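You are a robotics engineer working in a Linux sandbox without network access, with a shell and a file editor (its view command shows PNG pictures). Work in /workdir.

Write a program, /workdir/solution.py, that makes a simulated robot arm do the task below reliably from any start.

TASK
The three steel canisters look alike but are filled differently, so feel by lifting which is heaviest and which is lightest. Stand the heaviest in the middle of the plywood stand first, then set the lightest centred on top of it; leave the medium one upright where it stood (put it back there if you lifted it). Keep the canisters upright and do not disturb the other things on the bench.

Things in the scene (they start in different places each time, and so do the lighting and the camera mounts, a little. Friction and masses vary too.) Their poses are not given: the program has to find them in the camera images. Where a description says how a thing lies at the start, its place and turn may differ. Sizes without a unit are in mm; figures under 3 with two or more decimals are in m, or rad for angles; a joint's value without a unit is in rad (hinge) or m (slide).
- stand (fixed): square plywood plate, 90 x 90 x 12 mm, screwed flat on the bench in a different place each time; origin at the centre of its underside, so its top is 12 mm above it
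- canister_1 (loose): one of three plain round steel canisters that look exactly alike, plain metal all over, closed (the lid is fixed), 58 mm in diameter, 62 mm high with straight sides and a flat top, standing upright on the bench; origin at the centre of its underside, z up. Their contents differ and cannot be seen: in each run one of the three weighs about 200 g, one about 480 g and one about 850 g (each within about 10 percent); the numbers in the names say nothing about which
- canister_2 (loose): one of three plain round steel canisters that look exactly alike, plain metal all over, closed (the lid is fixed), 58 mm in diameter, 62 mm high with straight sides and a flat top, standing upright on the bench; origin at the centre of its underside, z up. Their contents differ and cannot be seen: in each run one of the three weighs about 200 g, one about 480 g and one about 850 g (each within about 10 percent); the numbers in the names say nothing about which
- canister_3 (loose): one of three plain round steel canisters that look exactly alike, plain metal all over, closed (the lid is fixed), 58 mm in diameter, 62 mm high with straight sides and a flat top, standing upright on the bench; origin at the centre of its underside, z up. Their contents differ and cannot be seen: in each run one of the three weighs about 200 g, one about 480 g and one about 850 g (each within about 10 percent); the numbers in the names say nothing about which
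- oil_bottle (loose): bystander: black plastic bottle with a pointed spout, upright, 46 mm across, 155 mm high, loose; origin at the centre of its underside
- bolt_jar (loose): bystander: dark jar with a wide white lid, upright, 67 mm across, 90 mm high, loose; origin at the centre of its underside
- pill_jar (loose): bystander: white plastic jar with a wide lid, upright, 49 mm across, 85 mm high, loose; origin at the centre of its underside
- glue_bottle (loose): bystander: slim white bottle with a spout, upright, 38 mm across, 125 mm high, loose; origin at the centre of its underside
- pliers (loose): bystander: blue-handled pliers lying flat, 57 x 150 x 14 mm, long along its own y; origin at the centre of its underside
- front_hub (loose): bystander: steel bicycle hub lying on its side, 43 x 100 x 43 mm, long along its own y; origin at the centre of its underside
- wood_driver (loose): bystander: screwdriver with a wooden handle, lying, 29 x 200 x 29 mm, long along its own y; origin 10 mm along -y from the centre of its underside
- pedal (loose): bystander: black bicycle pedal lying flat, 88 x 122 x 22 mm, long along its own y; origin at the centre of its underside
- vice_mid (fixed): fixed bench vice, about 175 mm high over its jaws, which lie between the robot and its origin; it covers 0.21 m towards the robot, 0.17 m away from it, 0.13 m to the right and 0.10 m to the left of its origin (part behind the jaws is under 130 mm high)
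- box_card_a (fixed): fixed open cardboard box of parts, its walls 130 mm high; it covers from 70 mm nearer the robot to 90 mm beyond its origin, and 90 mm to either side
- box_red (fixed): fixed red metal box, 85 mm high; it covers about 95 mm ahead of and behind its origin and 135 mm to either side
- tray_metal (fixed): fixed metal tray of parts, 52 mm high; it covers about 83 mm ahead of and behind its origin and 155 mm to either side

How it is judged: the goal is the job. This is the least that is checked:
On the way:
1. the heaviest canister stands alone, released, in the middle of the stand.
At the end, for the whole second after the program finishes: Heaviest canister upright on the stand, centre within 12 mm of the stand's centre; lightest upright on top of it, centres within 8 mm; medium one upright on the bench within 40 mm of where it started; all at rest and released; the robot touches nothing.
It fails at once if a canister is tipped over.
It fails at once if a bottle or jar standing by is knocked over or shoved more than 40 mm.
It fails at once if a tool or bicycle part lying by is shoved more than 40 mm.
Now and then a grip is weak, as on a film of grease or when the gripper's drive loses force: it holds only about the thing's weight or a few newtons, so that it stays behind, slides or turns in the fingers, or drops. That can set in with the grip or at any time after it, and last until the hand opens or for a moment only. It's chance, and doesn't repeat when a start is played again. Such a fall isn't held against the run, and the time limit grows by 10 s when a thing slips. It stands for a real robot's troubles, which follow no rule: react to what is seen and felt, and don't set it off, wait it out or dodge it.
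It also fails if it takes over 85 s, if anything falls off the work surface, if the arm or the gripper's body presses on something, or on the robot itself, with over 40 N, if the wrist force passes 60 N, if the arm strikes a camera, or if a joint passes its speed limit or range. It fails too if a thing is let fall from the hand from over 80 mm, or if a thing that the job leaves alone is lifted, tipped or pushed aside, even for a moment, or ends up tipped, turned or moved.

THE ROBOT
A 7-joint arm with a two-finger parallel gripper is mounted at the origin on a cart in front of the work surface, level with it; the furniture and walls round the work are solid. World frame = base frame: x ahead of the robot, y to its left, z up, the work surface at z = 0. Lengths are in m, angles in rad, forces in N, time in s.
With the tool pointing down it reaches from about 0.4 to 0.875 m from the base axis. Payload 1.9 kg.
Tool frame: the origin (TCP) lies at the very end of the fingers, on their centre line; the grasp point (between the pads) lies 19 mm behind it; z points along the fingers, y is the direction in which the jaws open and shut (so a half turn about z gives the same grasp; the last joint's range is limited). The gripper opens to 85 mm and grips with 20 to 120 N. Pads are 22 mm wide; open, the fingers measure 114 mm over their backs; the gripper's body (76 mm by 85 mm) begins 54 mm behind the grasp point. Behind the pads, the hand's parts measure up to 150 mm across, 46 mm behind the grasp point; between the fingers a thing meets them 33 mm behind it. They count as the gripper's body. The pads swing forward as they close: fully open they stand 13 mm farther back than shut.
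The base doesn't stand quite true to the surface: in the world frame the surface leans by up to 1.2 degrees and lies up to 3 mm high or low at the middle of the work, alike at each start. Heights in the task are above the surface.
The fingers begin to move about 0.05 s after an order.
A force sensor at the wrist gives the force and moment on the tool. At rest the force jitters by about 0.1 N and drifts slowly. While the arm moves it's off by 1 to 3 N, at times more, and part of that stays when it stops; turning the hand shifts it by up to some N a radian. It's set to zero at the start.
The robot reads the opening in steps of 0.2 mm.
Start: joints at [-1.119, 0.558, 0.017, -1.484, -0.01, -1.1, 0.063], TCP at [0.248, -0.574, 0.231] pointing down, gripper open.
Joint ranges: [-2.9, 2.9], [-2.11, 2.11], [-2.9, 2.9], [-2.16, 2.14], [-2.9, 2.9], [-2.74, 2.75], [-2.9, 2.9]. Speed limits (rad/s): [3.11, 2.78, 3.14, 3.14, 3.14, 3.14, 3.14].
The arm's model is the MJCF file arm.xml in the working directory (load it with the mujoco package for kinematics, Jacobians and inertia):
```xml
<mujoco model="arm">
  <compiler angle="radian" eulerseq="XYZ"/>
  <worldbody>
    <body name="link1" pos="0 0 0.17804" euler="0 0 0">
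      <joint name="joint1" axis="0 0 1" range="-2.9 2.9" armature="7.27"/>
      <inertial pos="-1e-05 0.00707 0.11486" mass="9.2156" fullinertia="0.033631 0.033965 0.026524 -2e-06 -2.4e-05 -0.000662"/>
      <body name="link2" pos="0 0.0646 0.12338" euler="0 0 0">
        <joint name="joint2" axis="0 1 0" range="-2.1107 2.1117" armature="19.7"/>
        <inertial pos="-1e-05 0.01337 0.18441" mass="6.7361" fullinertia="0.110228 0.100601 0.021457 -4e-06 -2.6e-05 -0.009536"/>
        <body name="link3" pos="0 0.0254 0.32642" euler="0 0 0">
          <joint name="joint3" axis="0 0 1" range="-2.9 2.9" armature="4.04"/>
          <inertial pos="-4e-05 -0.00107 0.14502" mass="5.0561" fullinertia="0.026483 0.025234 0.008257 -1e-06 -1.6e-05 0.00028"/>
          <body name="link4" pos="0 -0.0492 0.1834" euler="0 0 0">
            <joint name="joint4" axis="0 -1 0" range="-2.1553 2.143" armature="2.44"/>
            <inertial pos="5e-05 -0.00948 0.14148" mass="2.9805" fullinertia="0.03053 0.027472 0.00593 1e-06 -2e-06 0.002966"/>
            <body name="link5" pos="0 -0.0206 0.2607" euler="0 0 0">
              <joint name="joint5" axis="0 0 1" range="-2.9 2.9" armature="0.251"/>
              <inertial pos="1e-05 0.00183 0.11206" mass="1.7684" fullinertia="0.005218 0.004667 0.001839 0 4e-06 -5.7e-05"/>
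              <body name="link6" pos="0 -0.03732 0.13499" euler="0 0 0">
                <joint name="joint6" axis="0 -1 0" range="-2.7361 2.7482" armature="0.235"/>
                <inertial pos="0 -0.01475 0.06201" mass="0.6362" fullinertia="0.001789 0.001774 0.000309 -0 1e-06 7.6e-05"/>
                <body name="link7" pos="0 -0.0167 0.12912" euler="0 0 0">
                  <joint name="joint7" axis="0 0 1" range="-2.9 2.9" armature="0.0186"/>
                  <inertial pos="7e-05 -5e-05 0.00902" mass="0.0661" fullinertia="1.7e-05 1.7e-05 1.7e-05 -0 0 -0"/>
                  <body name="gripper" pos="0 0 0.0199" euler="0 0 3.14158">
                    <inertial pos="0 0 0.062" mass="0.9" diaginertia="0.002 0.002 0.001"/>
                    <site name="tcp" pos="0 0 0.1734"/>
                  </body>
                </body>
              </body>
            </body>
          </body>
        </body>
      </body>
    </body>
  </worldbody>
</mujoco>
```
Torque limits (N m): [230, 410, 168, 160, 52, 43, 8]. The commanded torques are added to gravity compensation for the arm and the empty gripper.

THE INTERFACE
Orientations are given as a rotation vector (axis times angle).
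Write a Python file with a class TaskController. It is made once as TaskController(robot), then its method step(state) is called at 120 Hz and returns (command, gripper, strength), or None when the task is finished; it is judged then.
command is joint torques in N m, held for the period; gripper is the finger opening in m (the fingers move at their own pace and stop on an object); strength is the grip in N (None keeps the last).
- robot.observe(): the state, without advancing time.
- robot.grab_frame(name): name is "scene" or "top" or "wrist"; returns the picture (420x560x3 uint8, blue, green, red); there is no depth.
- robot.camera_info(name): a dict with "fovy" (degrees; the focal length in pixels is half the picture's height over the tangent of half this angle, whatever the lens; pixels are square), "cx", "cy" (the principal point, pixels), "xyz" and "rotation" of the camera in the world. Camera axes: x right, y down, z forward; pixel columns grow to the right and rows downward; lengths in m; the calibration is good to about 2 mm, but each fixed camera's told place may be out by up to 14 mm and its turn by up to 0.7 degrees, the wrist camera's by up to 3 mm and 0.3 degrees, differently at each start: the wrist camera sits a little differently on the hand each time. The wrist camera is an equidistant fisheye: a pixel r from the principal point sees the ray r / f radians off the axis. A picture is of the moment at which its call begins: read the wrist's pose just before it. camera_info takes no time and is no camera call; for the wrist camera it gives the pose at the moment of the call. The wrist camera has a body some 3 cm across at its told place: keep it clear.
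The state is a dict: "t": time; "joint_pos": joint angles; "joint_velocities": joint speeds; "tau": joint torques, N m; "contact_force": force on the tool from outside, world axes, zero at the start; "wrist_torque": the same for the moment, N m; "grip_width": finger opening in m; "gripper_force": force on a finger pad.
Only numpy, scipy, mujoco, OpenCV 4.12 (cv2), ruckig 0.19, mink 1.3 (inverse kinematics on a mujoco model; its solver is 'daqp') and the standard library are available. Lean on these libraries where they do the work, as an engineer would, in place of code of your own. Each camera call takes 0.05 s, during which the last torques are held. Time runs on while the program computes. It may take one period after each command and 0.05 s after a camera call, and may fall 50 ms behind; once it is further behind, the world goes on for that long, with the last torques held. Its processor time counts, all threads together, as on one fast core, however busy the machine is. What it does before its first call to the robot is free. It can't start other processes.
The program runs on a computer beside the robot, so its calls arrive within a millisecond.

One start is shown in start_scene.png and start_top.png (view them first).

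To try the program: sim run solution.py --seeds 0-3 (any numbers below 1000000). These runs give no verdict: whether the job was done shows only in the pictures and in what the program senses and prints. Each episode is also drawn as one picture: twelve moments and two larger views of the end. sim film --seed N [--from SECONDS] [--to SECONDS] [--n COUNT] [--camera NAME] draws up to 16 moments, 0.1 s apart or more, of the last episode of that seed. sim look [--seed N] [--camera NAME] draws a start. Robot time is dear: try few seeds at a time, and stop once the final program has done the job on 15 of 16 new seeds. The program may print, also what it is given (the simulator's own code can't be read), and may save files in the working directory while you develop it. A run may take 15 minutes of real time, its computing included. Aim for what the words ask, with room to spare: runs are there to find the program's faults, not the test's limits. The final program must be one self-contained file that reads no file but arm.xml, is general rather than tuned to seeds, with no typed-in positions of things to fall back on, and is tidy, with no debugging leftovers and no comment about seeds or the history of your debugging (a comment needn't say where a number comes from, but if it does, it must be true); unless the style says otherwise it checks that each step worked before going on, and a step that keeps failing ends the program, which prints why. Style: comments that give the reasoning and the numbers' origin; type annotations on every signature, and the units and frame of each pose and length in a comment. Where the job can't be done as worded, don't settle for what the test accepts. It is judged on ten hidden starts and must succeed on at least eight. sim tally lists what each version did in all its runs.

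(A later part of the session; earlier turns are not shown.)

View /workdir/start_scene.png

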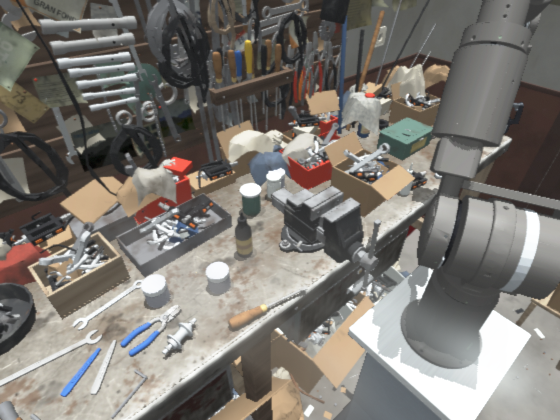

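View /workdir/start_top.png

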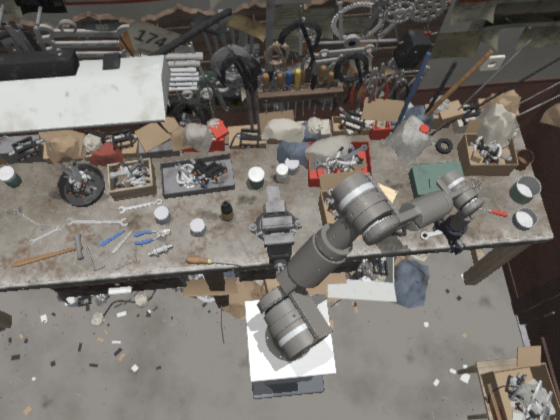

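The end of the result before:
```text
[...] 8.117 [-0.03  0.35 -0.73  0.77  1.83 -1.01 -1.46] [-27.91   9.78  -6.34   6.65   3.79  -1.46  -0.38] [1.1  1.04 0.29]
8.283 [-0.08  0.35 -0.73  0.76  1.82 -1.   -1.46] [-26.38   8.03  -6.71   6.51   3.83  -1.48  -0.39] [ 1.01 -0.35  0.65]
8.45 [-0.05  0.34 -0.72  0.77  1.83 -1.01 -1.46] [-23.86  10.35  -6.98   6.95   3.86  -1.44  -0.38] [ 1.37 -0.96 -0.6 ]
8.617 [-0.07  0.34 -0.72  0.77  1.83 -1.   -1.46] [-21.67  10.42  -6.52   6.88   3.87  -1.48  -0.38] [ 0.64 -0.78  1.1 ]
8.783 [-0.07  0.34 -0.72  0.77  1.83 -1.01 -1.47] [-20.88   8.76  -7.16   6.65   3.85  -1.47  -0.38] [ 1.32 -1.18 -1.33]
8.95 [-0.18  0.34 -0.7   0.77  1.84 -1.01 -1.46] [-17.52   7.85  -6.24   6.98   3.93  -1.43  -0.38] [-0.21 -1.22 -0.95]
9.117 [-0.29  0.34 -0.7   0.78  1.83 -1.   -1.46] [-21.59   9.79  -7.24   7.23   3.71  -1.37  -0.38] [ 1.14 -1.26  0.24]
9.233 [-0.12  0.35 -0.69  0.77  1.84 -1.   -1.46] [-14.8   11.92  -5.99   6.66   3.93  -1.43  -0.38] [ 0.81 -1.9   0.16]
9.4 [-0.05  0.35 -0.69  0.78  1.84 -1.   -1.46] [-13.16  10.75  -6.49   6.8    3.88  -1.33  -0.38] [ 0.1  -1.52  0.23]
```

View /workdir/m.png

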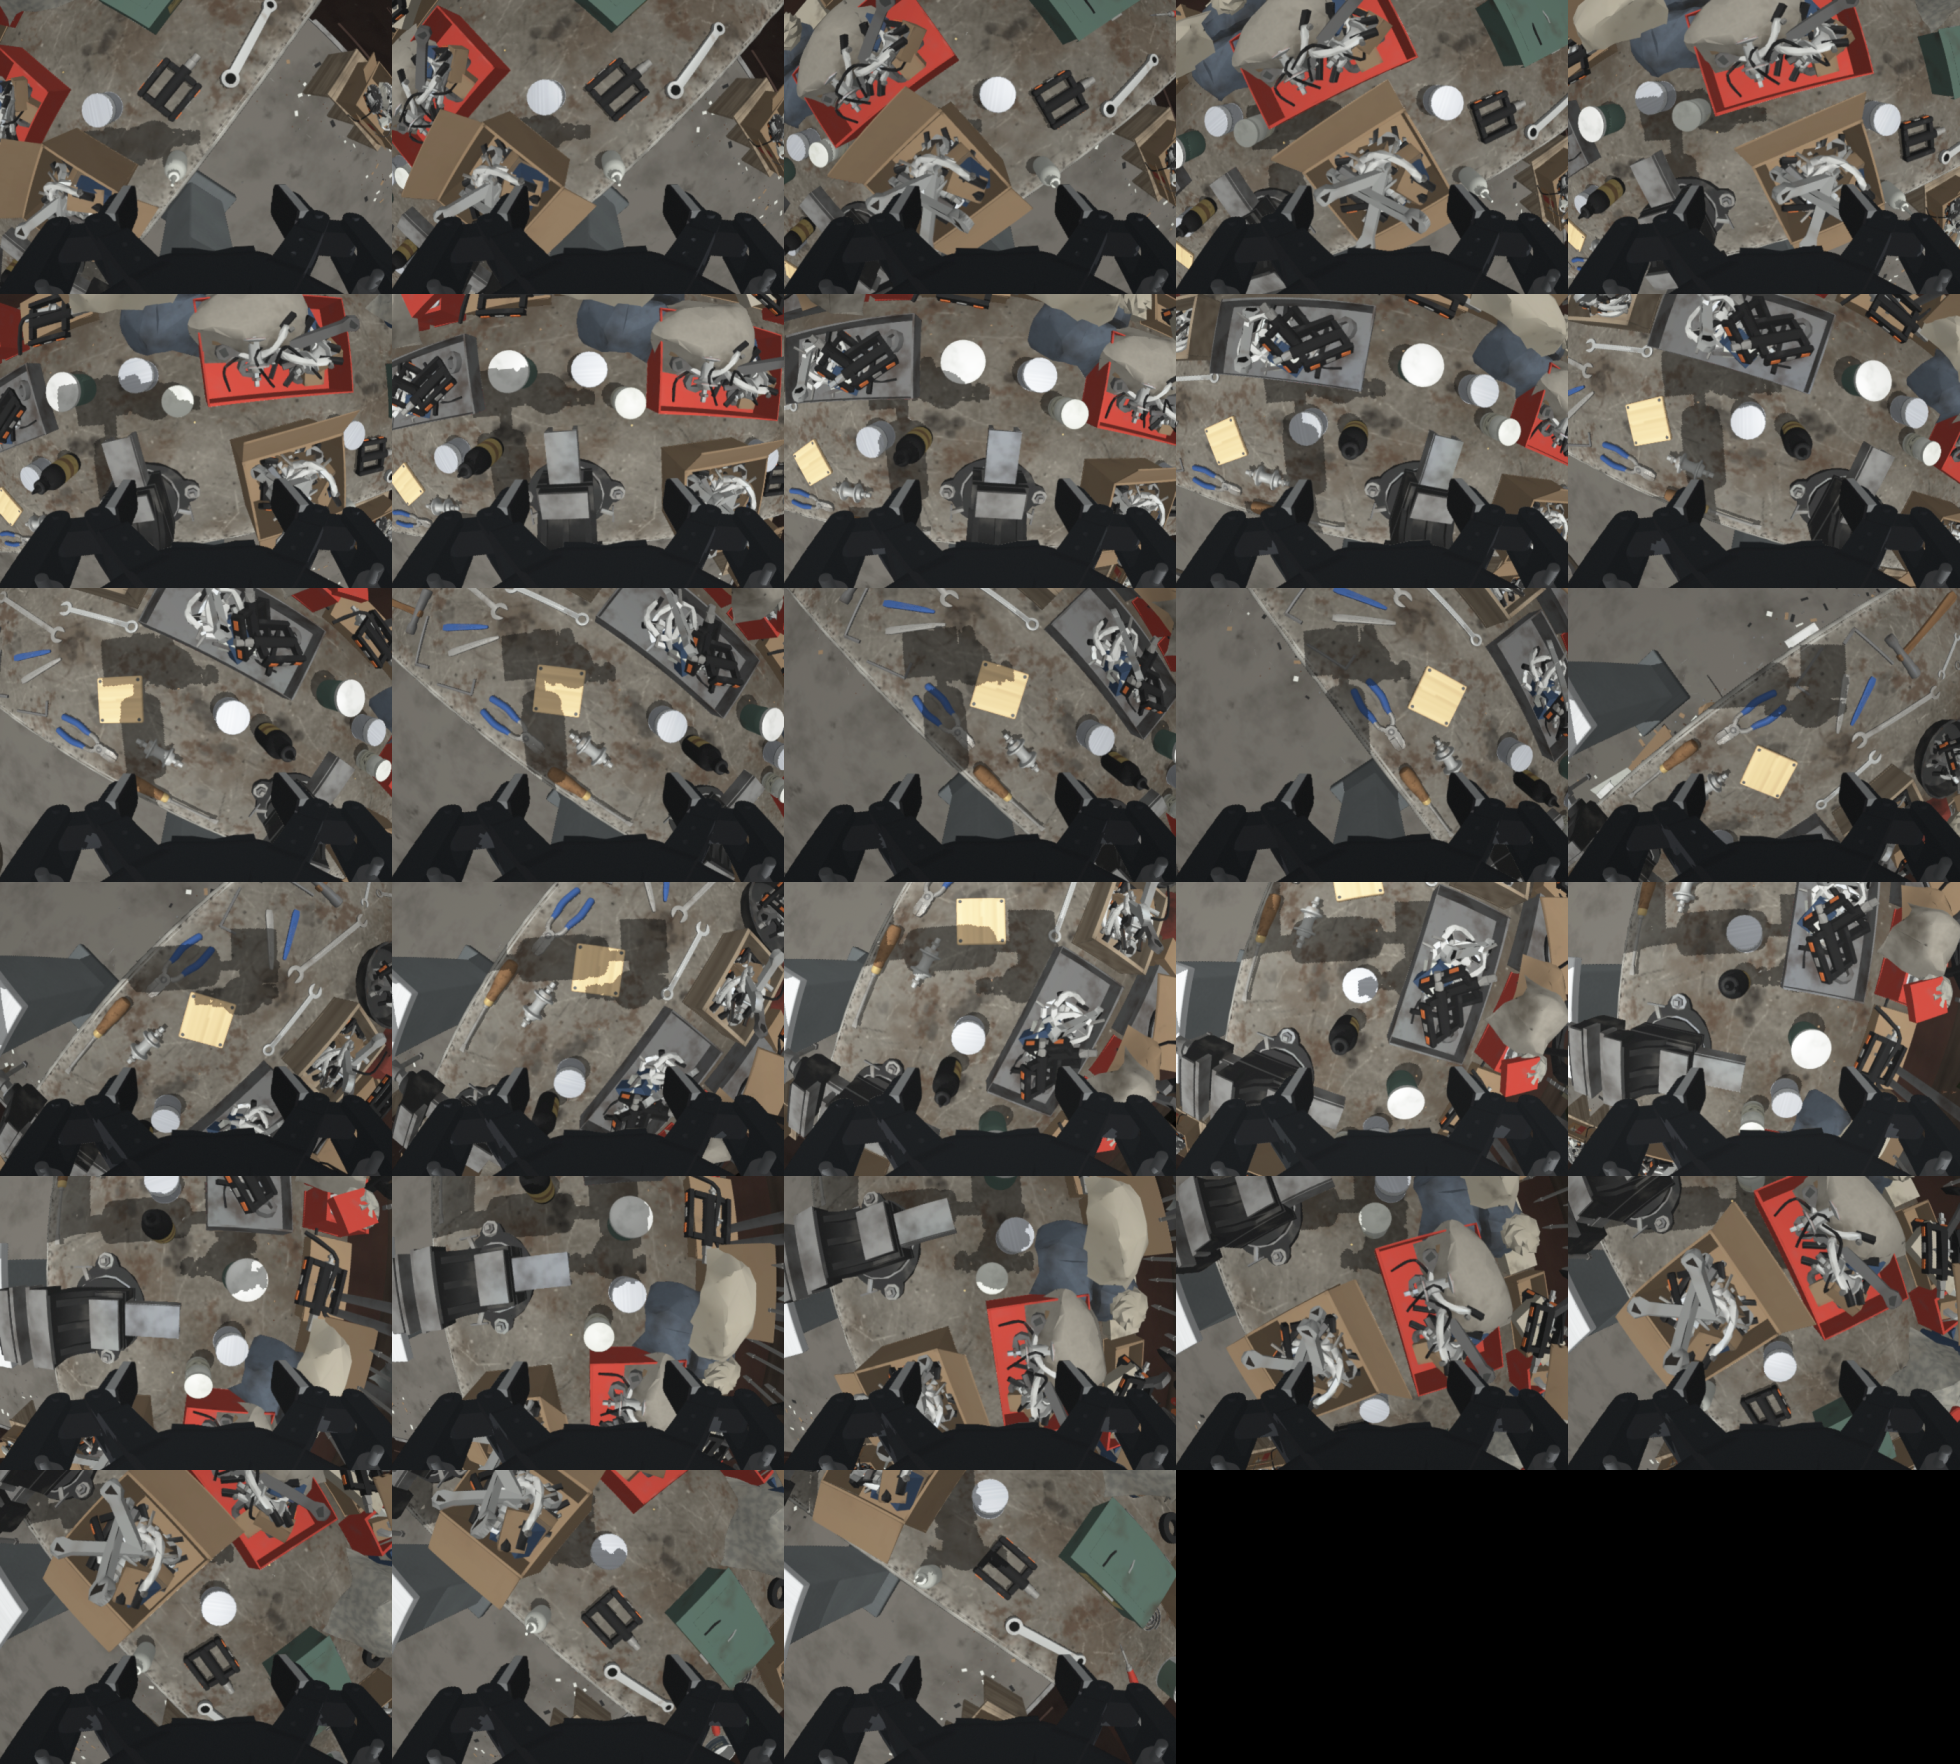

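```bash
cd /workdir; cat > dev/st.py <<'EOF'
import pickle,glob,cv2,numpy as np,sys,time
from scipy.spatial.transform import Rotation as Rot
cv2.setNumThreads(1)
class View:
    def __init__(s,f):
        ci=f['ci']; s.im=f['im']; s.p=np.array(ci['xyz']); s.R=Rot.from_rotvec(ci['rotation']).as_matrix()
        fo=210/np.tan(np.radians(ci['fovy'])/2); s.K=np.array([[fo,0,ci['cx']],[0,fo,ci['cy']],[0,0,1]])
        s.gray=cv2.cvtColor(s.im,cv2.COLOR_BGR2GRAY)
        s.log=(np.log(s.gray.astype(np.float32)+12)-np.log(12))*82
D=pickle.load(open(sorted(glob.glob('data/e*.pkl'))[int(sys.argv[1])],'rb'))
V=[View(f) for f in D['frames']]
G=np.array([v.gray for v in V]); hi=np.percentile(G[::2],75,axis=0)
mask=cv2.dilate(cv2.morphologyEx((hi<50).astype(np.uint8),cv2.MORPH_OPEN,np.ones((7,7))),cv2.getStructuringElement(cv2.MORPH_ELLIPSE,(29,29)))
free=(1-mask)*255
F=260;W,H=480,420;ND=80
def stereo(a,b):
    ex=b.p-a.p; B=np.linalg.norm(ex); ex/=B; ez=np.array([0,0,-1.])+ex*ex[2]; ez/=np.linalg.norm(ez); Rv=np.c_[ex,np.cross(ez,ex),ez]
    dmin=int(F*B/(a.p[2]+0.04))
    ims=[];ms=[]
    for v,sh in ((a,0),(b,dmin)):
        P=np.array([[F,0,W/2+ND/2+sh-dmin/2],[0,F,H/2],[0,0,1]])
        m1,m2=cv2.fisheye.initUndistortRectifyMap(v.K,np.zeros(4),Rv.T@v.R,P,(W+ND,H),cv2.CV_32FC1)
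        ims.append(cv2.remap(v.log.astype(np.uint8),m1,m2,cv2.INTER_LINEAR)); ms.append(cv2.remap(free,m1,m2,cv2.INTER_NEAREST))
    sg=cv2.StereoSGBM_create(0,ND,5,P1=200,P2=1600,disp12MaxDiff=1,uniquenessRatio=10,speckleWindowSize=60,speckleRange=1,preFilterCap=31,mode=cv2.STEREO_SGBM_MODE_SGBM_3WAY)
    d=sg.compute(*ims)/16
    r,c=np.nonzero((d>0)&(ms[0]>0)); dd=d[r,c]; k=ms[1][r,np.round(c-dd).astype(int)]>0; r,c,dd=r[k],c[k],dd[k]
    z=F*B/(dd+dmin)
    X=np.c_[(c-(W/2+ND/2-dmin/2))*z/F,(r-H/2)*z/F,z]@Rv.T+a.p
    return X,ims,d
t=time.process_time()
res=.005;x0,y0,nx,ny=.2,-.7,160,290
maps=[]
for i in range(len(V)-1):
    if i==13: continue
    X,ims,d=stereo(V[i],V[i+1])
    if i==7: cv2.imwrite('m2.png',np.hstack([np.dstack([ims[0]]*3),cv2.applyColorMap(np.clip(d*3,0,255).astype(np.uint8),cv2.COLORMAP_JET)]))
    ix=((X[:,0]-x0)/res).astype(int); iy=((X[:,1]-y0)/res).astype(int); k=(ix>=0)&(ix<nx)&(iy>=0)&(iy<ny)
    m=np.full(nx*ny,-1.); np.maximum.at(m,ix[k]*ny+iy[k],X[k,2]); maps.append(m.reshape(nx,ny))
print(time.process_time()-t)
M=np.array(maps); S=-np.sort(-M,axis=0); n=(M>-1).sum(0)
med=np.take_along_axis(S,(np.maximum(n-1,0)//2)[None],0)[0]
def col(h):
    im=cv2.applyColorMap(np.clip((h+.02)/.22*255,0,255).astype(np.uint8),cv2.COLORMAP_TURBO); im[h<-.5]=0
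    return cv2.resize(im[::-1,::-1],None,fx=3.3,fy=3.3,interpolation=cv2.INTER_NEAREST)
cv2.imwrite('m.png',np.vstack([np.hstack([col(S[1]),col(S[2])]),np.hstack([col(med),col(n/100)])]))
EOF
python3 dev/st.py 2
```

View /workdir/m.png

View /workdir/m2.png

```text
5.195683954
```

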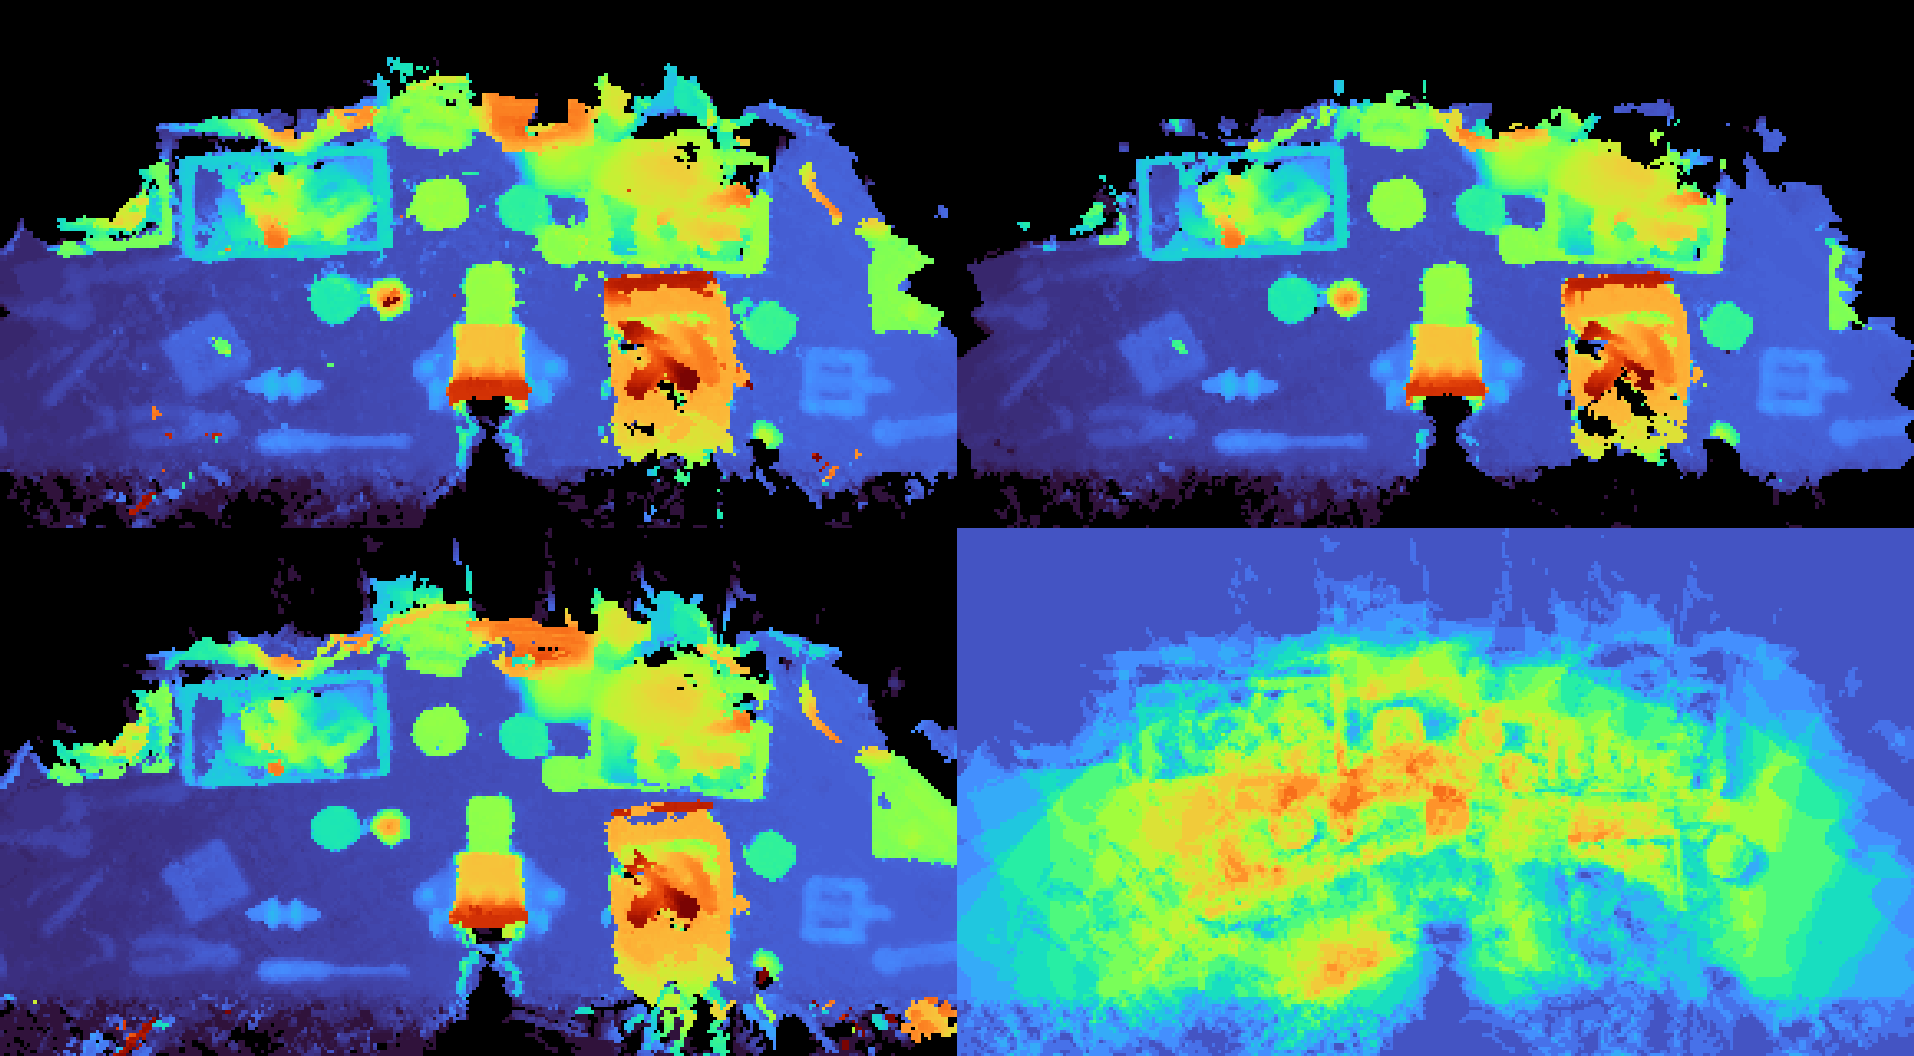

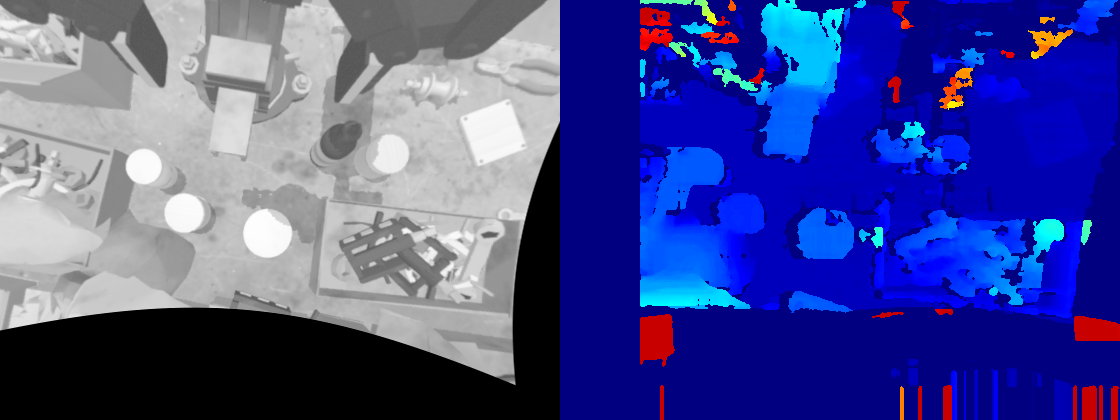

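```bash
cd /workdir; cat > dev/p1.py <<'EOF'
"""Weigh three look-alike canisters by lifting, then stack the lightest on the heaviest on the stand.

The wrist camera is swept over the bench twice. Stereo between its pictures gives the bench plane
and a height map of everything on it; fitting outlines to all pictures at once gives the canisters,
the stand and the camera's mounting error. Each canister is then looked at from close by, gripped
with the hand turned clear of its neighbours, and weighed with the wrist sensor. Loads travel low
and over bare bench where they can, so that one that slips has the best chance to land upright.

Units are m, rad, s and N. Frames:
  world  the robot's base.
  bench  the world tilted and raised so that the work surface is z = 0. Every position is in this
         frame unless its comment names another.
  hand   origin at the TCP, x towards the wrist camera, y across the jaws, z up (the tool frame
         turned half a turn about x).
"twist" is the heading of the hand's x axis, measured from the direction base -> TCP.
"""

from __future__ import annotations

from collections.abc import Callable, Generator
from dataclasses import dataclass, replace
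from typing import Any, TypeVar

import cv2
import mink
import mujoco
import numpy as np
import ruckig
from scipy import ndimage, sparse
from scipy.interpolate import CubicSpline
from scipy.optimize import least_squares
from scipy.sparse.csgraph import dijkstra
from scipy.spatial.transform import Rotation

Array = np.ndarray
T = TypeVar("T")
Steps = Generator[None, None, T]  # a routine that yields once per control period

cv2.setNumThreads(1)  # all threads' time is charged, so more of them gain nothing

# Sizes (m) and weights (N) from the task description.
CAN_RADIUS, CAN_HEIGHT = 0.029, 0.062
STAND_HALF, STAND_HEIGHT = 0.045, 0.012
WEIGHTS = {"lightest": 0.200 * 9.81, "medium": 0.480 * 9.81, "heaviest": 0.850 * 9.81}
REACH = (0.38, 0.86)  # m from the base axis: about the stated reach with the tool down

# The map covers the reach in front of the robot.
CELL = 0.005  # m
GRID_ORIGIN = np.array([0.20, -0.75])  # m, corner of the map
GRID_SHAPE = (150, 300)
GRID = GRID_ORIGIN + (np.indices(GRID_SHAPE).transpose(1, 2, 0) + 0.5) * CELL  # m, cell centres
UNSEEN_HEIGHT = 0.18  # m: what was not seen counts as tall as the vice, the tallest thing listed
BARE_HEIGHT = 0.007  # m: lower cells are bare bench (stereo noise is about 2 mm, the stand 12 mm)


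class Failure(Exception):
    """A step could not be done; the message says why."""


@dataclass
class Pose:
    """A rigid transform: rotation matrix and position (m) of one frame in another."""

    rot: Array
    pos: Array

    def __matmul__(self, other: Pose) -> Pose:
        return Pose(self.rot @ other.rot, self.rot @ other.pos + self.pos)

    def inverse(self) -> Pose:
        return Pose(self.rot.T, -self.rot.T @ self.pos)

    def apply(self, points: Array) -> Array:
        return points @ self.rot.T + self.pos

    @staticmethod
    def from_vector(vector: Array) -> Pose:
        """From a rotation vector (rad) followed by a position (m)."""
        return Pose(Rotation.from_rotvec(vector[:3]).as_matrix(), np.array(vector[3:]))


# ---------------------------------------------------------------------------------- pictures


@dataclass
class View:
    """One picture of the wrist camera, an equidistant fisheye."""

    colour: Array
    shade: Array  # log brightness, 0..255: edges keep their strength in the arm's shadow
    usable: Array  # nonzero where the hand does not hide the scene
    focal: float  # pixels
    centre: Array  # pixels
    camera: Pose

    @staticmethod
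    def make(picture: Array, info: dict[str, Any]) -> View:
        """A view with its camera in the world frame, as the robot tells it."""
        levels = (82 * np.log1p(np.arange(256) / 12)).astype(np.uint8)  # 12 damps noise in black
        shade = cv2.LUT(cv2.cvtColor(picture, cv2.COLOR_BGR2GRAY), levels)
        focal = picture.shape[0] / 2 / np.tan(np.radians(info["fovy"]) / 2)
        camera = Pose.from_vector(np.r_[info["rotation"], info["xyz"]])
        return View(picture, shade, np.ones_like(shade), focal, np.array([info["cx"], info["cy"]]), camera)

    def project(self, points: Array) -> Array:
        """Pixels (..., 2) at which points (..., 3; m) appear."""
        x, y, z = np.moveaxis((points - self.camera.pos) @ self.camera.rot, -1, 0)
        off_axis = np.sqrt(x * x + y * y) + 1e-12
        scale = self.focal * np.arctan2(off_axis, z) / off_axis
        return (np.stack([x * scale, y * scale], -1) + self.centre).astype(np.float32)

    def rays(self, pixels: Array) -> Array:
        """Unit rays (n, 3) in the camera's frame through pixels (n, 2)."""
        slant = (pixels - self.centre) / self.focal
        angle = np.linalg.norm(slant, axis=1)
        return np.c_[slant * np.sinc(angle / np.pi)[:, None], np.cos(angle)]


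def sample(image: Array, pixels: Array) -> Array:
    """The image's values at pixels (rows, columns, 2); zero outside it."""
    return cv2.remap(image, pixels, None, cv2.INTER_LINEAR)


def disc(radius: float, step: float = CELL) -> Array:
    """A round kernel; radius and step in the same unit."""
    span = np.arange(-int(radius / step), int(radius / step) + 1) * step
    return (np.hypot(*np.meshgrid(span, span)) <= radius).astype(np.uint8)


def hand_free_pixels(views: list[View]) -> Array:
    """Where the open hand is not: it is the only thing that is black in most pictures."""
    black = np.mean([view.shade < 130 for view in views], axis=0) > 0.75
    hand = cv2.morphologyEx(black.astype(np.uint8), cv2.MORPH_OPEN, disc(3, 1))
    return 1 - cv2.dilate(hand, disc(14, 1))  # 14 pixels take in the pads' pale edges


# ---------------------------------------------------------------------------------- height map


def stereo_points(first: View, second: View) -> Array:
    """Surface points (n, 3; m, in the cameras' frame of reference) seen in both views."""
    focal, width, height, levels = 240.0, 400, 448, 64  # pixels: about 2 mm each on the bench
    along = second.camera.pos - first.camera.pos
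    baseline = np.linalg.norm(along)
    along /= baseline
    down = np.array([0.0, 0.0, -1.0]) + along * along[2]
    down /= np.linalg.norm(down)
    axes = np.array([along, np.cross(down, along), down])
    least = int(focal * baseline / (first.camera.pos[2] + 0.04))  # disparity 40 mm under the bench
    left = (width + levels - least) / 2

    # Both pictures are redrawn as by pinhole cameras that look down, rows along the baseline.
    # The mapping is smooth, so it is computed at every 8th pixel and interpolated.
    columns, rows = np.meshgrid(np.arange(3.5, width, 8), np.arange(3.5, height, 8))
    shades, usable = [], []
    for view, shift in ((first, 0), (second, least)):
        rays = np.dstack([columns - left - shift, rows - height / 2, np.full_like(rows, focal)])
        pixels = cv2.resize(view.project(view.camera.pos + rays @ axes), (width, height))
        shades.append(sample(view.shade, pixels))
        usable.append(sample(view.usable, pixels) > 0)
    matcher = cv2.StereoSGBM_create(
        0, levels, 5, P1=200, P2=1600, disp12MaxDiff=1, preFilterCap=31, uniquenessRatio=10,
        speckleWindowSize=60, speckleRange=1, mode=cv2.STEREO_SGBM_MODE_SGBM_3WAY)
    disparities = matcher.compute(*shades)
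    row, column = np.nonzero((disparities > 0) & usable[0])
    disparity = disparities[row, column] / 16
    seen = usable[1][row, np.rint(column - disparity).astype(int)]
    rays = np.c_[column - left, row - height / 2, np.full(len(row), focal)]
    return (rays * (baseline / (disparity + least))[:, None])[seen] @ axes + first.camera.pos


def cell_of(xy: Array) -> tuple[Array, Array]:
    """Map indices of places (..., 2; m); places outside the map get its border cells."""
    index = np.clip(((xy - GRID_ORIGIN) / CELL).astype(int), 0, np.array(GRID_SHAPE) - 1)
    return index[..., 0], index[..., 1]


def fit_bench(points: Array) -> Pose:
    """The bench frame in the world frame, from surface points (n, 3; m, world)."""
    radius = np.hypot(points[:, 0], points[:, 1])
    points = points[(radius > REACH[0]) & (radius < REACH[1])]
    terms = np.c_[points[:, :2], np.ones(len(points))]
    plane = np.zeros(3)
    for band in (0.02, 0.012, 0.008, 0.005, 0.003, 0.003):  # m: closes in on the commonest level
        near = np.abs(terms @ plane - points[:, 2]) < band
        plane = np.linalg.lstsq(terms[near], points[near, 2], rcond=None)[0]
    return Pose.from_vector(np.array([plane[1], -plane[0], 0.0, 0.0, 0.0, plane[2]]))


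def fuse_heights(clouds: list[Array]) -> Array:
    """Height (m) of each map cell from several stereo clouds; NaN where too few saw it.

    False matches rarely repeat between pairs, and hidden tops are missed by some: the upper third
    is a vote that drops the one and keeps the other.
    """
    layers = np.full((len(clouds), *GRID_SHAPE), -np.inf)
    for layer, cloud in zip(layers, clouds):
        np.maximum.at(layer.reshape(-1), np.ravel_multi_index(cell_of(cloud[:, :2]), GRID_SHAPE), cloud[:, 2])
    votes = np.isfinite(layers).sum(axis=0)
    heights = np.take_along_axis(-np.sort(-layers, axis=0), np.maximum(votes // 3, 1)[None], 0)[0]
    return np.where(votes >= 2, heights, np.nan)


def best_patches(match: Array, radius: float, count: int) -> list[Array]:
    """Centres (m) of up to count discs of this radius (m), within reach, that match fills best."""
    kernel = disc(radius).astype(np.float32)
    share = cv2.filter2D(match.astype(np.float32), -1, kernel / kernel.sum())
    distance = np.linalg.norm(GRID, axis=-1)
    share[(distance < REACH[0]) | (distance > REACH[1])] = 0
    centres = []
    while len(centres) < count and share.max() > 0.5:
        peak = GRID[np.unravel_index(share.argmax(), GRID_SHAPE)]
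        around = np.linalg.norm(GRID - peak, axis=-1)
        centres.append(GRID[(around < 0.015) & (share > share.max() - 0.05)].mean(axis=0))
        share[around < 1.6 * radius] = 0
    return centres


def plywood_cells(views: list[View], heights: Array) -> Array:
    """Map cells that are low and pale yellow; cardboard has much that hue but stands high."""
    points = np.dstack([GRID, np.full(GRID_SHAPE, STAND_HEIGHT)])
    yellow, seen = np.zeros(GRID_SHAPE), np.zeros(GRID_SHAPE)
    for view in views:
        pixels = view.project(points)
        usable = sample(view.usable, pixels) > 0
        hue, saturation, value = cv2.split(cv2.cvtColor(sample(view.colour, pixels), cv2.COLOR_BGR2HSV))
        yellow += usable & (hue > 12) & (hue < 36) & (saturation > 45) & (value > 150)
        seen += usable
    return (yellow > 0.3 * seen) & (heights < 3 * STAND_HEIGHT)


# ---------------------------------------------------------------------------------- outlines


@dataclass
class Outline:
    """The level rim of a canister's top (round) or of the stand's (square)."""

    centre: Array  # m
    square: bool = False
    heading: float = 0.0  # rad, of a square's sides

    def trace(self) -> tuple[Array, Array]:
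        """Points on the rim (n, 3; m) and its outward normals there."""
        if self.square:
            angles = self.heading + np.repeat(np.arange(4), 10) * np.pi / 2
            size, sideways = STAND_HALF, np.tile(np.linspace(-0.8, 0.8, 10), 4)[:, None]
        else:
            angles = np.arange(48) * np.pi / 24
            size, sideways = CAN_RADIUS, 0.0
        normals = np.c_[np.cos(angles), np.sin(angles), np.zeros(len(angles))]
        return self.centre + size * (normals + sideways * np.cross(normals, [0, 0, 1])), normals

    def misfit(self, origins: Array, rays: Array) -> Array:
        """How far outside the rim (m) rays (n, 3) from origins (n, 3; m) pierce its plane."""
        hits = origins + rays * ((self.centre[2] - origins[:, 2]) / rays[:, 2])[:, None] - self.centre
        flat = (hits[:, 0] + 1j * hits[:, 1]) * np.exp(-1j * self.heading)
        if self.square:
            return np.maximum(np.abs(flat.real), np.abs(flat.imag)) - STAND_HALF
        return np.abs(flat) - CAN_RADIUS


def rim_edges(view: View, outline: Outline, search: float) -> tuple[Array, int]:
    """Edge pixels (n, 2) within search (m) of the rim, and how many rim points were in sight.

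    Tops catch more light than the sides and the bench, so the rim is a fall in brightness outwards.
    """
    points, normals = outline.trace()
    step = (view.camera.pos[2] - outline.centre[2]) / view.focal / 2  # m: half a pixel
    offsets = np.arange(-np.ceil(search / step) - 3, np.ceil(search / step) + 4) * step
    pixels = view.project(points[:, None] + normals[:, None] * offsets[:, None])
    in_sight = (sample(view.usable, pixels) > 0).all(axis=1)
    profiles = sample(view.shade, pixels).astype(float)
    fall = -ndimage.gaussian_filter1d(profiles, 1.5, axis=1, order=1, mode="nearest")
    is_peak = (fall[:, 1:-1] >= fall[:, :-2]) & (fall[:, 1:-1] > fall[:, 2:]) & (fall[:, 1:-1] > 0.8)
    merit = is_peak * np.sqrt(np.abs(fall[:, 1:-1])) * np.exp(-((offsets[1:-1] / search) ** 2))
    rows = np.flatnonzero(in_sight & is_peak.any(axis=1))
    at = merit[rows].argmax(axis=1) + 1
    before, peak, after = fall[rows, at - 1], fall[rows, at], fall[rows, at + 1]
    found = offsets[at] + step * (before - after) / (2 * (before - 2 * peak + after))
    return view.project(points[rows] + normals[rows] * found[:, None]), int(in_sight.sum())


def fit_outlines(views: list[View], outlines: list[Outline], searches: tuple[float, ...],
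                 height_doubt: float = 0.01, calibrate: bool = False) -> tuple[list[Outline], Array, Pose]:
    """Fit outlines to the edges in all views, searching ever nearer (searches, m).

    height_doubt (m) is how far the given heights may be out. With calibrate, the camera's
    mounting error is fitted as well. Returns the outlines, the share of each rim in sight that
    has an edge on it, and the true camera frame in the told one.
    """
    noise = 0.0005  # m: scatter of an edge point, under half a pixel on the bench
    start = np.concatenate([np.r_[o.centre, o.heading] for o in outlines] + [np.zeros(6)])
    # Priors; the mounting error's are half the stated bounds of 0.3 degrees and 3 mm.
    doubt = np.r_[np.tile([1.0, 1.0, height_doubt, 1.0], len(outlines)), [0.0026] * 3, [0.0015] * 3]
    values = start if calibrate else start[:-6]

    def unpack(vector: Array) -> tuple[list[Outline], Pose]:
        fitted = [Outline(row[:3], o.square, row[3]) for o, row in zip(outlines, vector[:4 * len(outlines)].reshape(-1, 4))]
        return fitted, Pose.from_vector(vector[-6:] if calibrate else np.zeros(6))

    def misfits(vector: Array) -> list[Array]:
        fitted, mount = unpack(vector)
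        return [o.misfit(pos + rot @ mount.pos, np.einsum("nij,nj->ni", rot, rays @ mount.rot.T))
                for o, (rot, pos, rays) in zip(fitted, edges)]

    def residuals(vector: Array) -> Array:
        # Cauchy loss on the edges only: shadows and neighbours make false ones.
        scaled = np.concatenate(misfits(vector)) / spread
        robust = np.sign(scaled) * np.sqrt(np.log1p(scaled**2))
        return np.r_[robust, (vector - start[:len(vector)]) / doubt[:len(vector)]]

    for search in searches:
        fitted, mount = unpack(values)
        edges, in_sight = [], []
        for outline in fitted:
            found = [rim_edges(replace(v, camera=v.camera @ mount), outline, search) for v in views]
            source = np.repeat(np.arange(len(views)), [len(pixels) for pixels, _ in found])
            edges.append((np.array([v.camera.rot for v in views])[source],
                          np.array([v.camera.pos for v in views])[source],
                          np.vstack([v.rays(pixels) for v, (pixels, _) in zip(views, found)])))
            in_sight.append(sum(count for _, count in found))
        spread = max(noise, search / 4)
        values = least_squares(residuals, values, x_scale=0.001, ftol=1e-3, max_nfev=12).x
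    support = [(np.abs(m) < 2 * noise).sum() / max(n, 12) for m, n in zip(misfits(values), in_sight)]
    fitted, mount = unpack(values)
    return fitted, np.array(support), mount


def views_over(views: list[View], xy: Array) -> list[View]:
    """The views that look down on a place (m) at under 40 degrees; flatter ones are often blocked."""
    return [v for v in views if np.linalg.norm(v.camera.pos[:2] - xy) < 0.84 * v.camera.pos[2]]


def find_canisters(views: list[View], heights: Array, base: float = 0.0) -> list[Outline]:
    """Tops of upright canisters standing at height base (m), best first.

    The jars are round and pale too, but are over 20 mm taller and 9 mm wider or narrower.
    """
    top = base + CAN_HEIGHT
    found = []
    for xy in best_patches(np.abs(heights - top) < 0.008, CAN_RADIUS, 7):
        if near := views_over(views, xy):
            (outline,), (support,), _ = fit_outlines(near, [Outline(np.r_[xy, top])], (0.008, 0.004))
            print('cand',xy,outline.centre,support)
            if support > 0.3 and abs(outline.centre[2] - top) < 0.008:
                found.append((support, outline))
    return [outline for _, outline in sorted(found, key=lambda item: -item[0])]


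def find_stand(views: list[View], heights: Array) -> Outline | None:
    """The stand's top, if it is to be seen."""
    plywood = plywood_cells(views, heights)
    for xy in best_patches(plywood, STAND_HALF, 2):
        patch = GRID[plywood & (np.linalg.norm(GRID - xy, axis=-1) < 1.6 * STAND_HALF)] - xy
        # A square's fourth moment points at its corners, 45 degrees off its sides.
        heading = np.angle(-np.sum((patch[:, 0] + 1j * patch[:, 1]) ** 4)) / 4
        guess = Outline(np.r_[xy, STAND_HEIGHT], True, heading)
        (outline,), (support,), _ = fit_outlines(views_over(views, xy), [guess], (0.012, 0.008, 0.004))
        print('stand',xy,heading,outline,support)
        if support > 0.25:
            return outline
    return None
EOF
cat > dev/t1.py <<'EOF'
import sys,pickle,glob,time
sys.path.insert(0,'dev')
from p1 import *
np.set_printoptions(precision=4,suppress=True,linewidth=200)
D=pickle.load(open(sorted(glob.glob('data/e*.pkl'))[int(sys.argv[1])],'rb'))
t=time.process_time()
def lap(n):
    global t; print('--',n,round(time.process_time()-t,3)); t=time.process_time()
V=[View.make(f['im'],f['ci']) for f in D['frames']]
u=hand_free_pixels(V)
for v in V: v.usable=u
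lap('mask')
clouds=[stereo_points(V[i],V[i+1]) for i in range(27) if i!=13]; lap('stereo')
bench=fit_bench(np.vstack([c[::20] for c in clouds])); print(bench); inv=bench.inverse()
H=fuse_heights([inv.apply(c) for c in clouds]); lap('fuse')
for v in V: v.camera=inv@v.camera
cans=find_canisters(V,H); lap('cans'); stand=find_stand(V,H); lap('stand')
for name,W,cal in (('all',V,True),('p1',V[:14],False),('p2',V[14:],False),('even',V[::2],True),('odd',V[1::2],True)):
    o,s,m=fit_outlines(W,cans[:3]+[stand],(0.004,0.002),calibrate=cal); lap(name)
    print(np.array([x.centre for x in o]).ravel(),s,Rotation.from_matrix(m.rot).as_rotvec(),m.pos)
def col(h):
    im=cv2.applyColorMap(np.clip((np.nan_to_num(h)+.02)/.22*255,0,255).astype(np.uint8),cv2.COLORMAP_TURBO); im[np.isnan(h)]=0
    return cv2.resize(im[::-1,::-1],None,fx=4,fy=4,interpolation=cv2.INTER_NEAREST)
cv2.imwrite(f'm{sys.argv[1]}.png',np.vstack([col(H),col(plywood_cells(V,H)*.1)]))
EOF
export OMP_NUM_THREADS=1; python3 dev/t1.py 1; python3 dev/t1.py 2
```

View /workdir/m1.png

```text
-- mask 0.066
-- stereo 1.328
Pose(rot=array([[ 1.    ,  0.    , -0.0067],
       [ 0.    ,  0.9999,  0.0132],
       [ 0.0067, -0.0132,  0.9999]]), pos=array([ 0.    ,  0.    , -0.0043]))
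-- fuse 0.246
cand [ 0.4517 -0.5448] [ 0.454  -0.5416  0.0597] 0.8350515463917526
cand [0.5133 0.2402] [0.5157 0.2422 0.0605] 0.7850162866449512
cand [0.5306 0.4644] [0.529  0.4628 0.0606] 0.8270833333333333
cand [ 0.6607 -0.188 ] [ 0.656  -0.188   0.0619] 0.11764705882352941
cand [0.7037 0.2258] [0.7026 0.2245 0.0638] 0.13082437275985664
cand [ 0.6194 -0.3494] [ 0.628  -0.3474  0.0618] 0.18401486988847585
-- cans 0.173
stand [0.62   0.0625] 0.5779636216479291 Outline(centre=array([0.6178, 0.0593, 0.0091]), square=True, heading=np.float64(0.5486735821890389)) 0.8270676691729323
-- stand 0.146
-- all 0.206
[ 0.4549 -0.5412  0.0596  0.5286  0.4636  0.06    0.5154  0.2429  0.06    0.6179  0.0602  0.0088] [0.9532 0.9724 0.8696 0.8324] [ 0.0022  0.0027 -0.0004] [-0.0021  0.0002  0.    ]
-- p1 0.116
[ 0.4536 -0.5415  0.0592  0.5286  0.4623  0.0609  0.5151  0.2421  0.061   0.6172  0.0595  0.0094] [0.9727 0.9684 0.8273 0.7548] [0. 0. 0.] [0. 0. 0.]
-- p2 0.112
[ 0.455  -0.5425  0.0595  0.5302  0.4637  0.0592  0.5166  0.2427  0.0597  0.6189  0.0593  0.0082] [0.9139 0.9688 0.8922 0.9159] [0. 0. 0.] [0. 0. 0.]
-- even 0.123
[ 0.4549 -0.5411  0.0597  0.5286  0.4636  0.06    0.5154  0.2429  0.06    0.6178  0.0602  0.0088] [0.9747 0.975  0.8696 0.8005] [ 0.002   0.0026 -0.0003] [-0.0021  0.0001 -0.    ]
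-- odd 0.118
[ 0.4549 -0.5412  0.0594  0.5286  0.4636  0.0599  0.5153  0.243   0.0599  0.6179  0.0601  0.0087] [0.9327 0.9701 0.8721 0.854 ] [ 0.0026  0.0026 -0.0004] [-0.0021  0.0003  0.    ]
-- mask 0.043
-- stereo 1.429
Pose(rot=array([[ 1.    ,  0.    , -0.0068],
       [ 0.    ,  0.9999,  0.0134],
       [ 0.0068, -0.0134,  0.9999]]), pos=array([ 0.    ,  0.    , -0.0059]))
-- fuse 0.237
cand [ 0.5035 -0.4168] [ 0.5045 -0.4171  0.0599] 0.6450980392156863
cand [0.5467 0.2417] [0.5462 0.2445 0.0604] 0.6270096463022508
cand [ 0.6825 -0.05  ] [ 0.6831 -0.0412  0.0605] 0.5905797101449275
cand [ 0.6598 -0.1857] [ 0.654  -0.1852  0.0657] 0.1226890756302521
cand [0.7013 0.2275] [0.7001 0.2258 0.0647] 0.12658227848101267
cand [ 0.6198 -0.3467] [ 0.6268 -0.3462  0.0649] 0.14689265536723164
-- cans 0.212
stand [0.4666 0.4366] 0.5217128502437878 Outline(centre=array([0.4664, 0.4366, 0.0118]), square=True, heading=np.float64(0.5211869196291306)) 0.5985576923076923
-- stand 0.147
-- all 0.218
[ 0.5056 -0.4188  0.0588  0.5481  0.2445  0.0589  0.6852 -0.0418  0.0585  0.4676  0.438   0.0079] [0.8608 0.8601 0.9277 0.9403] [0.0019 0.0026 0.0009] [-0.0001 -0.0013 -0.0006]
-- p1 0.125
[ 0.5046 -0.4166  0.0595  0.546   0.2449  0.0605  0.6831 -0.0404  0.0596  0.4658  0.4375  0.0108] [0.8111 0.7782 0.887  0.8259] [0. 0. 0.] [0. 0. 0.]
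-- p2 0.096
[ 0.5036 -0.4198  0.0591  0.5481  0.2423  0.0598  0.6841 -0.0435  0.0597  0.4681  0.4355  0.0081] [0.8694 0.925  0.894  0.9318] [0. 0. 0.] [0. 0. 0.]
-- even 0.132
[ 0.5056 -0.4188  0.0587  0.5481  0.2445  0.0589  0.6852 -0.0419  0.0585  0.4676  0.438   0.0079] [0.8438 0.8653 0.9405 0.9424] [0.0025 0.0026 0.0009] [-0.0001 -0.0011 -0.0005]
-- odd 0.139
[ 0.5056 -0.4188  0.0589  0.5481  0.2444  0.0589  0.6852 -0.0418  0.0585  0.4675  0.438   0.0078] [0.8776 0.8625 0.9181 0.9455] [0.0018 0.0028 0.001 ] [-0.0002 -0.0013 -0.0006]
```

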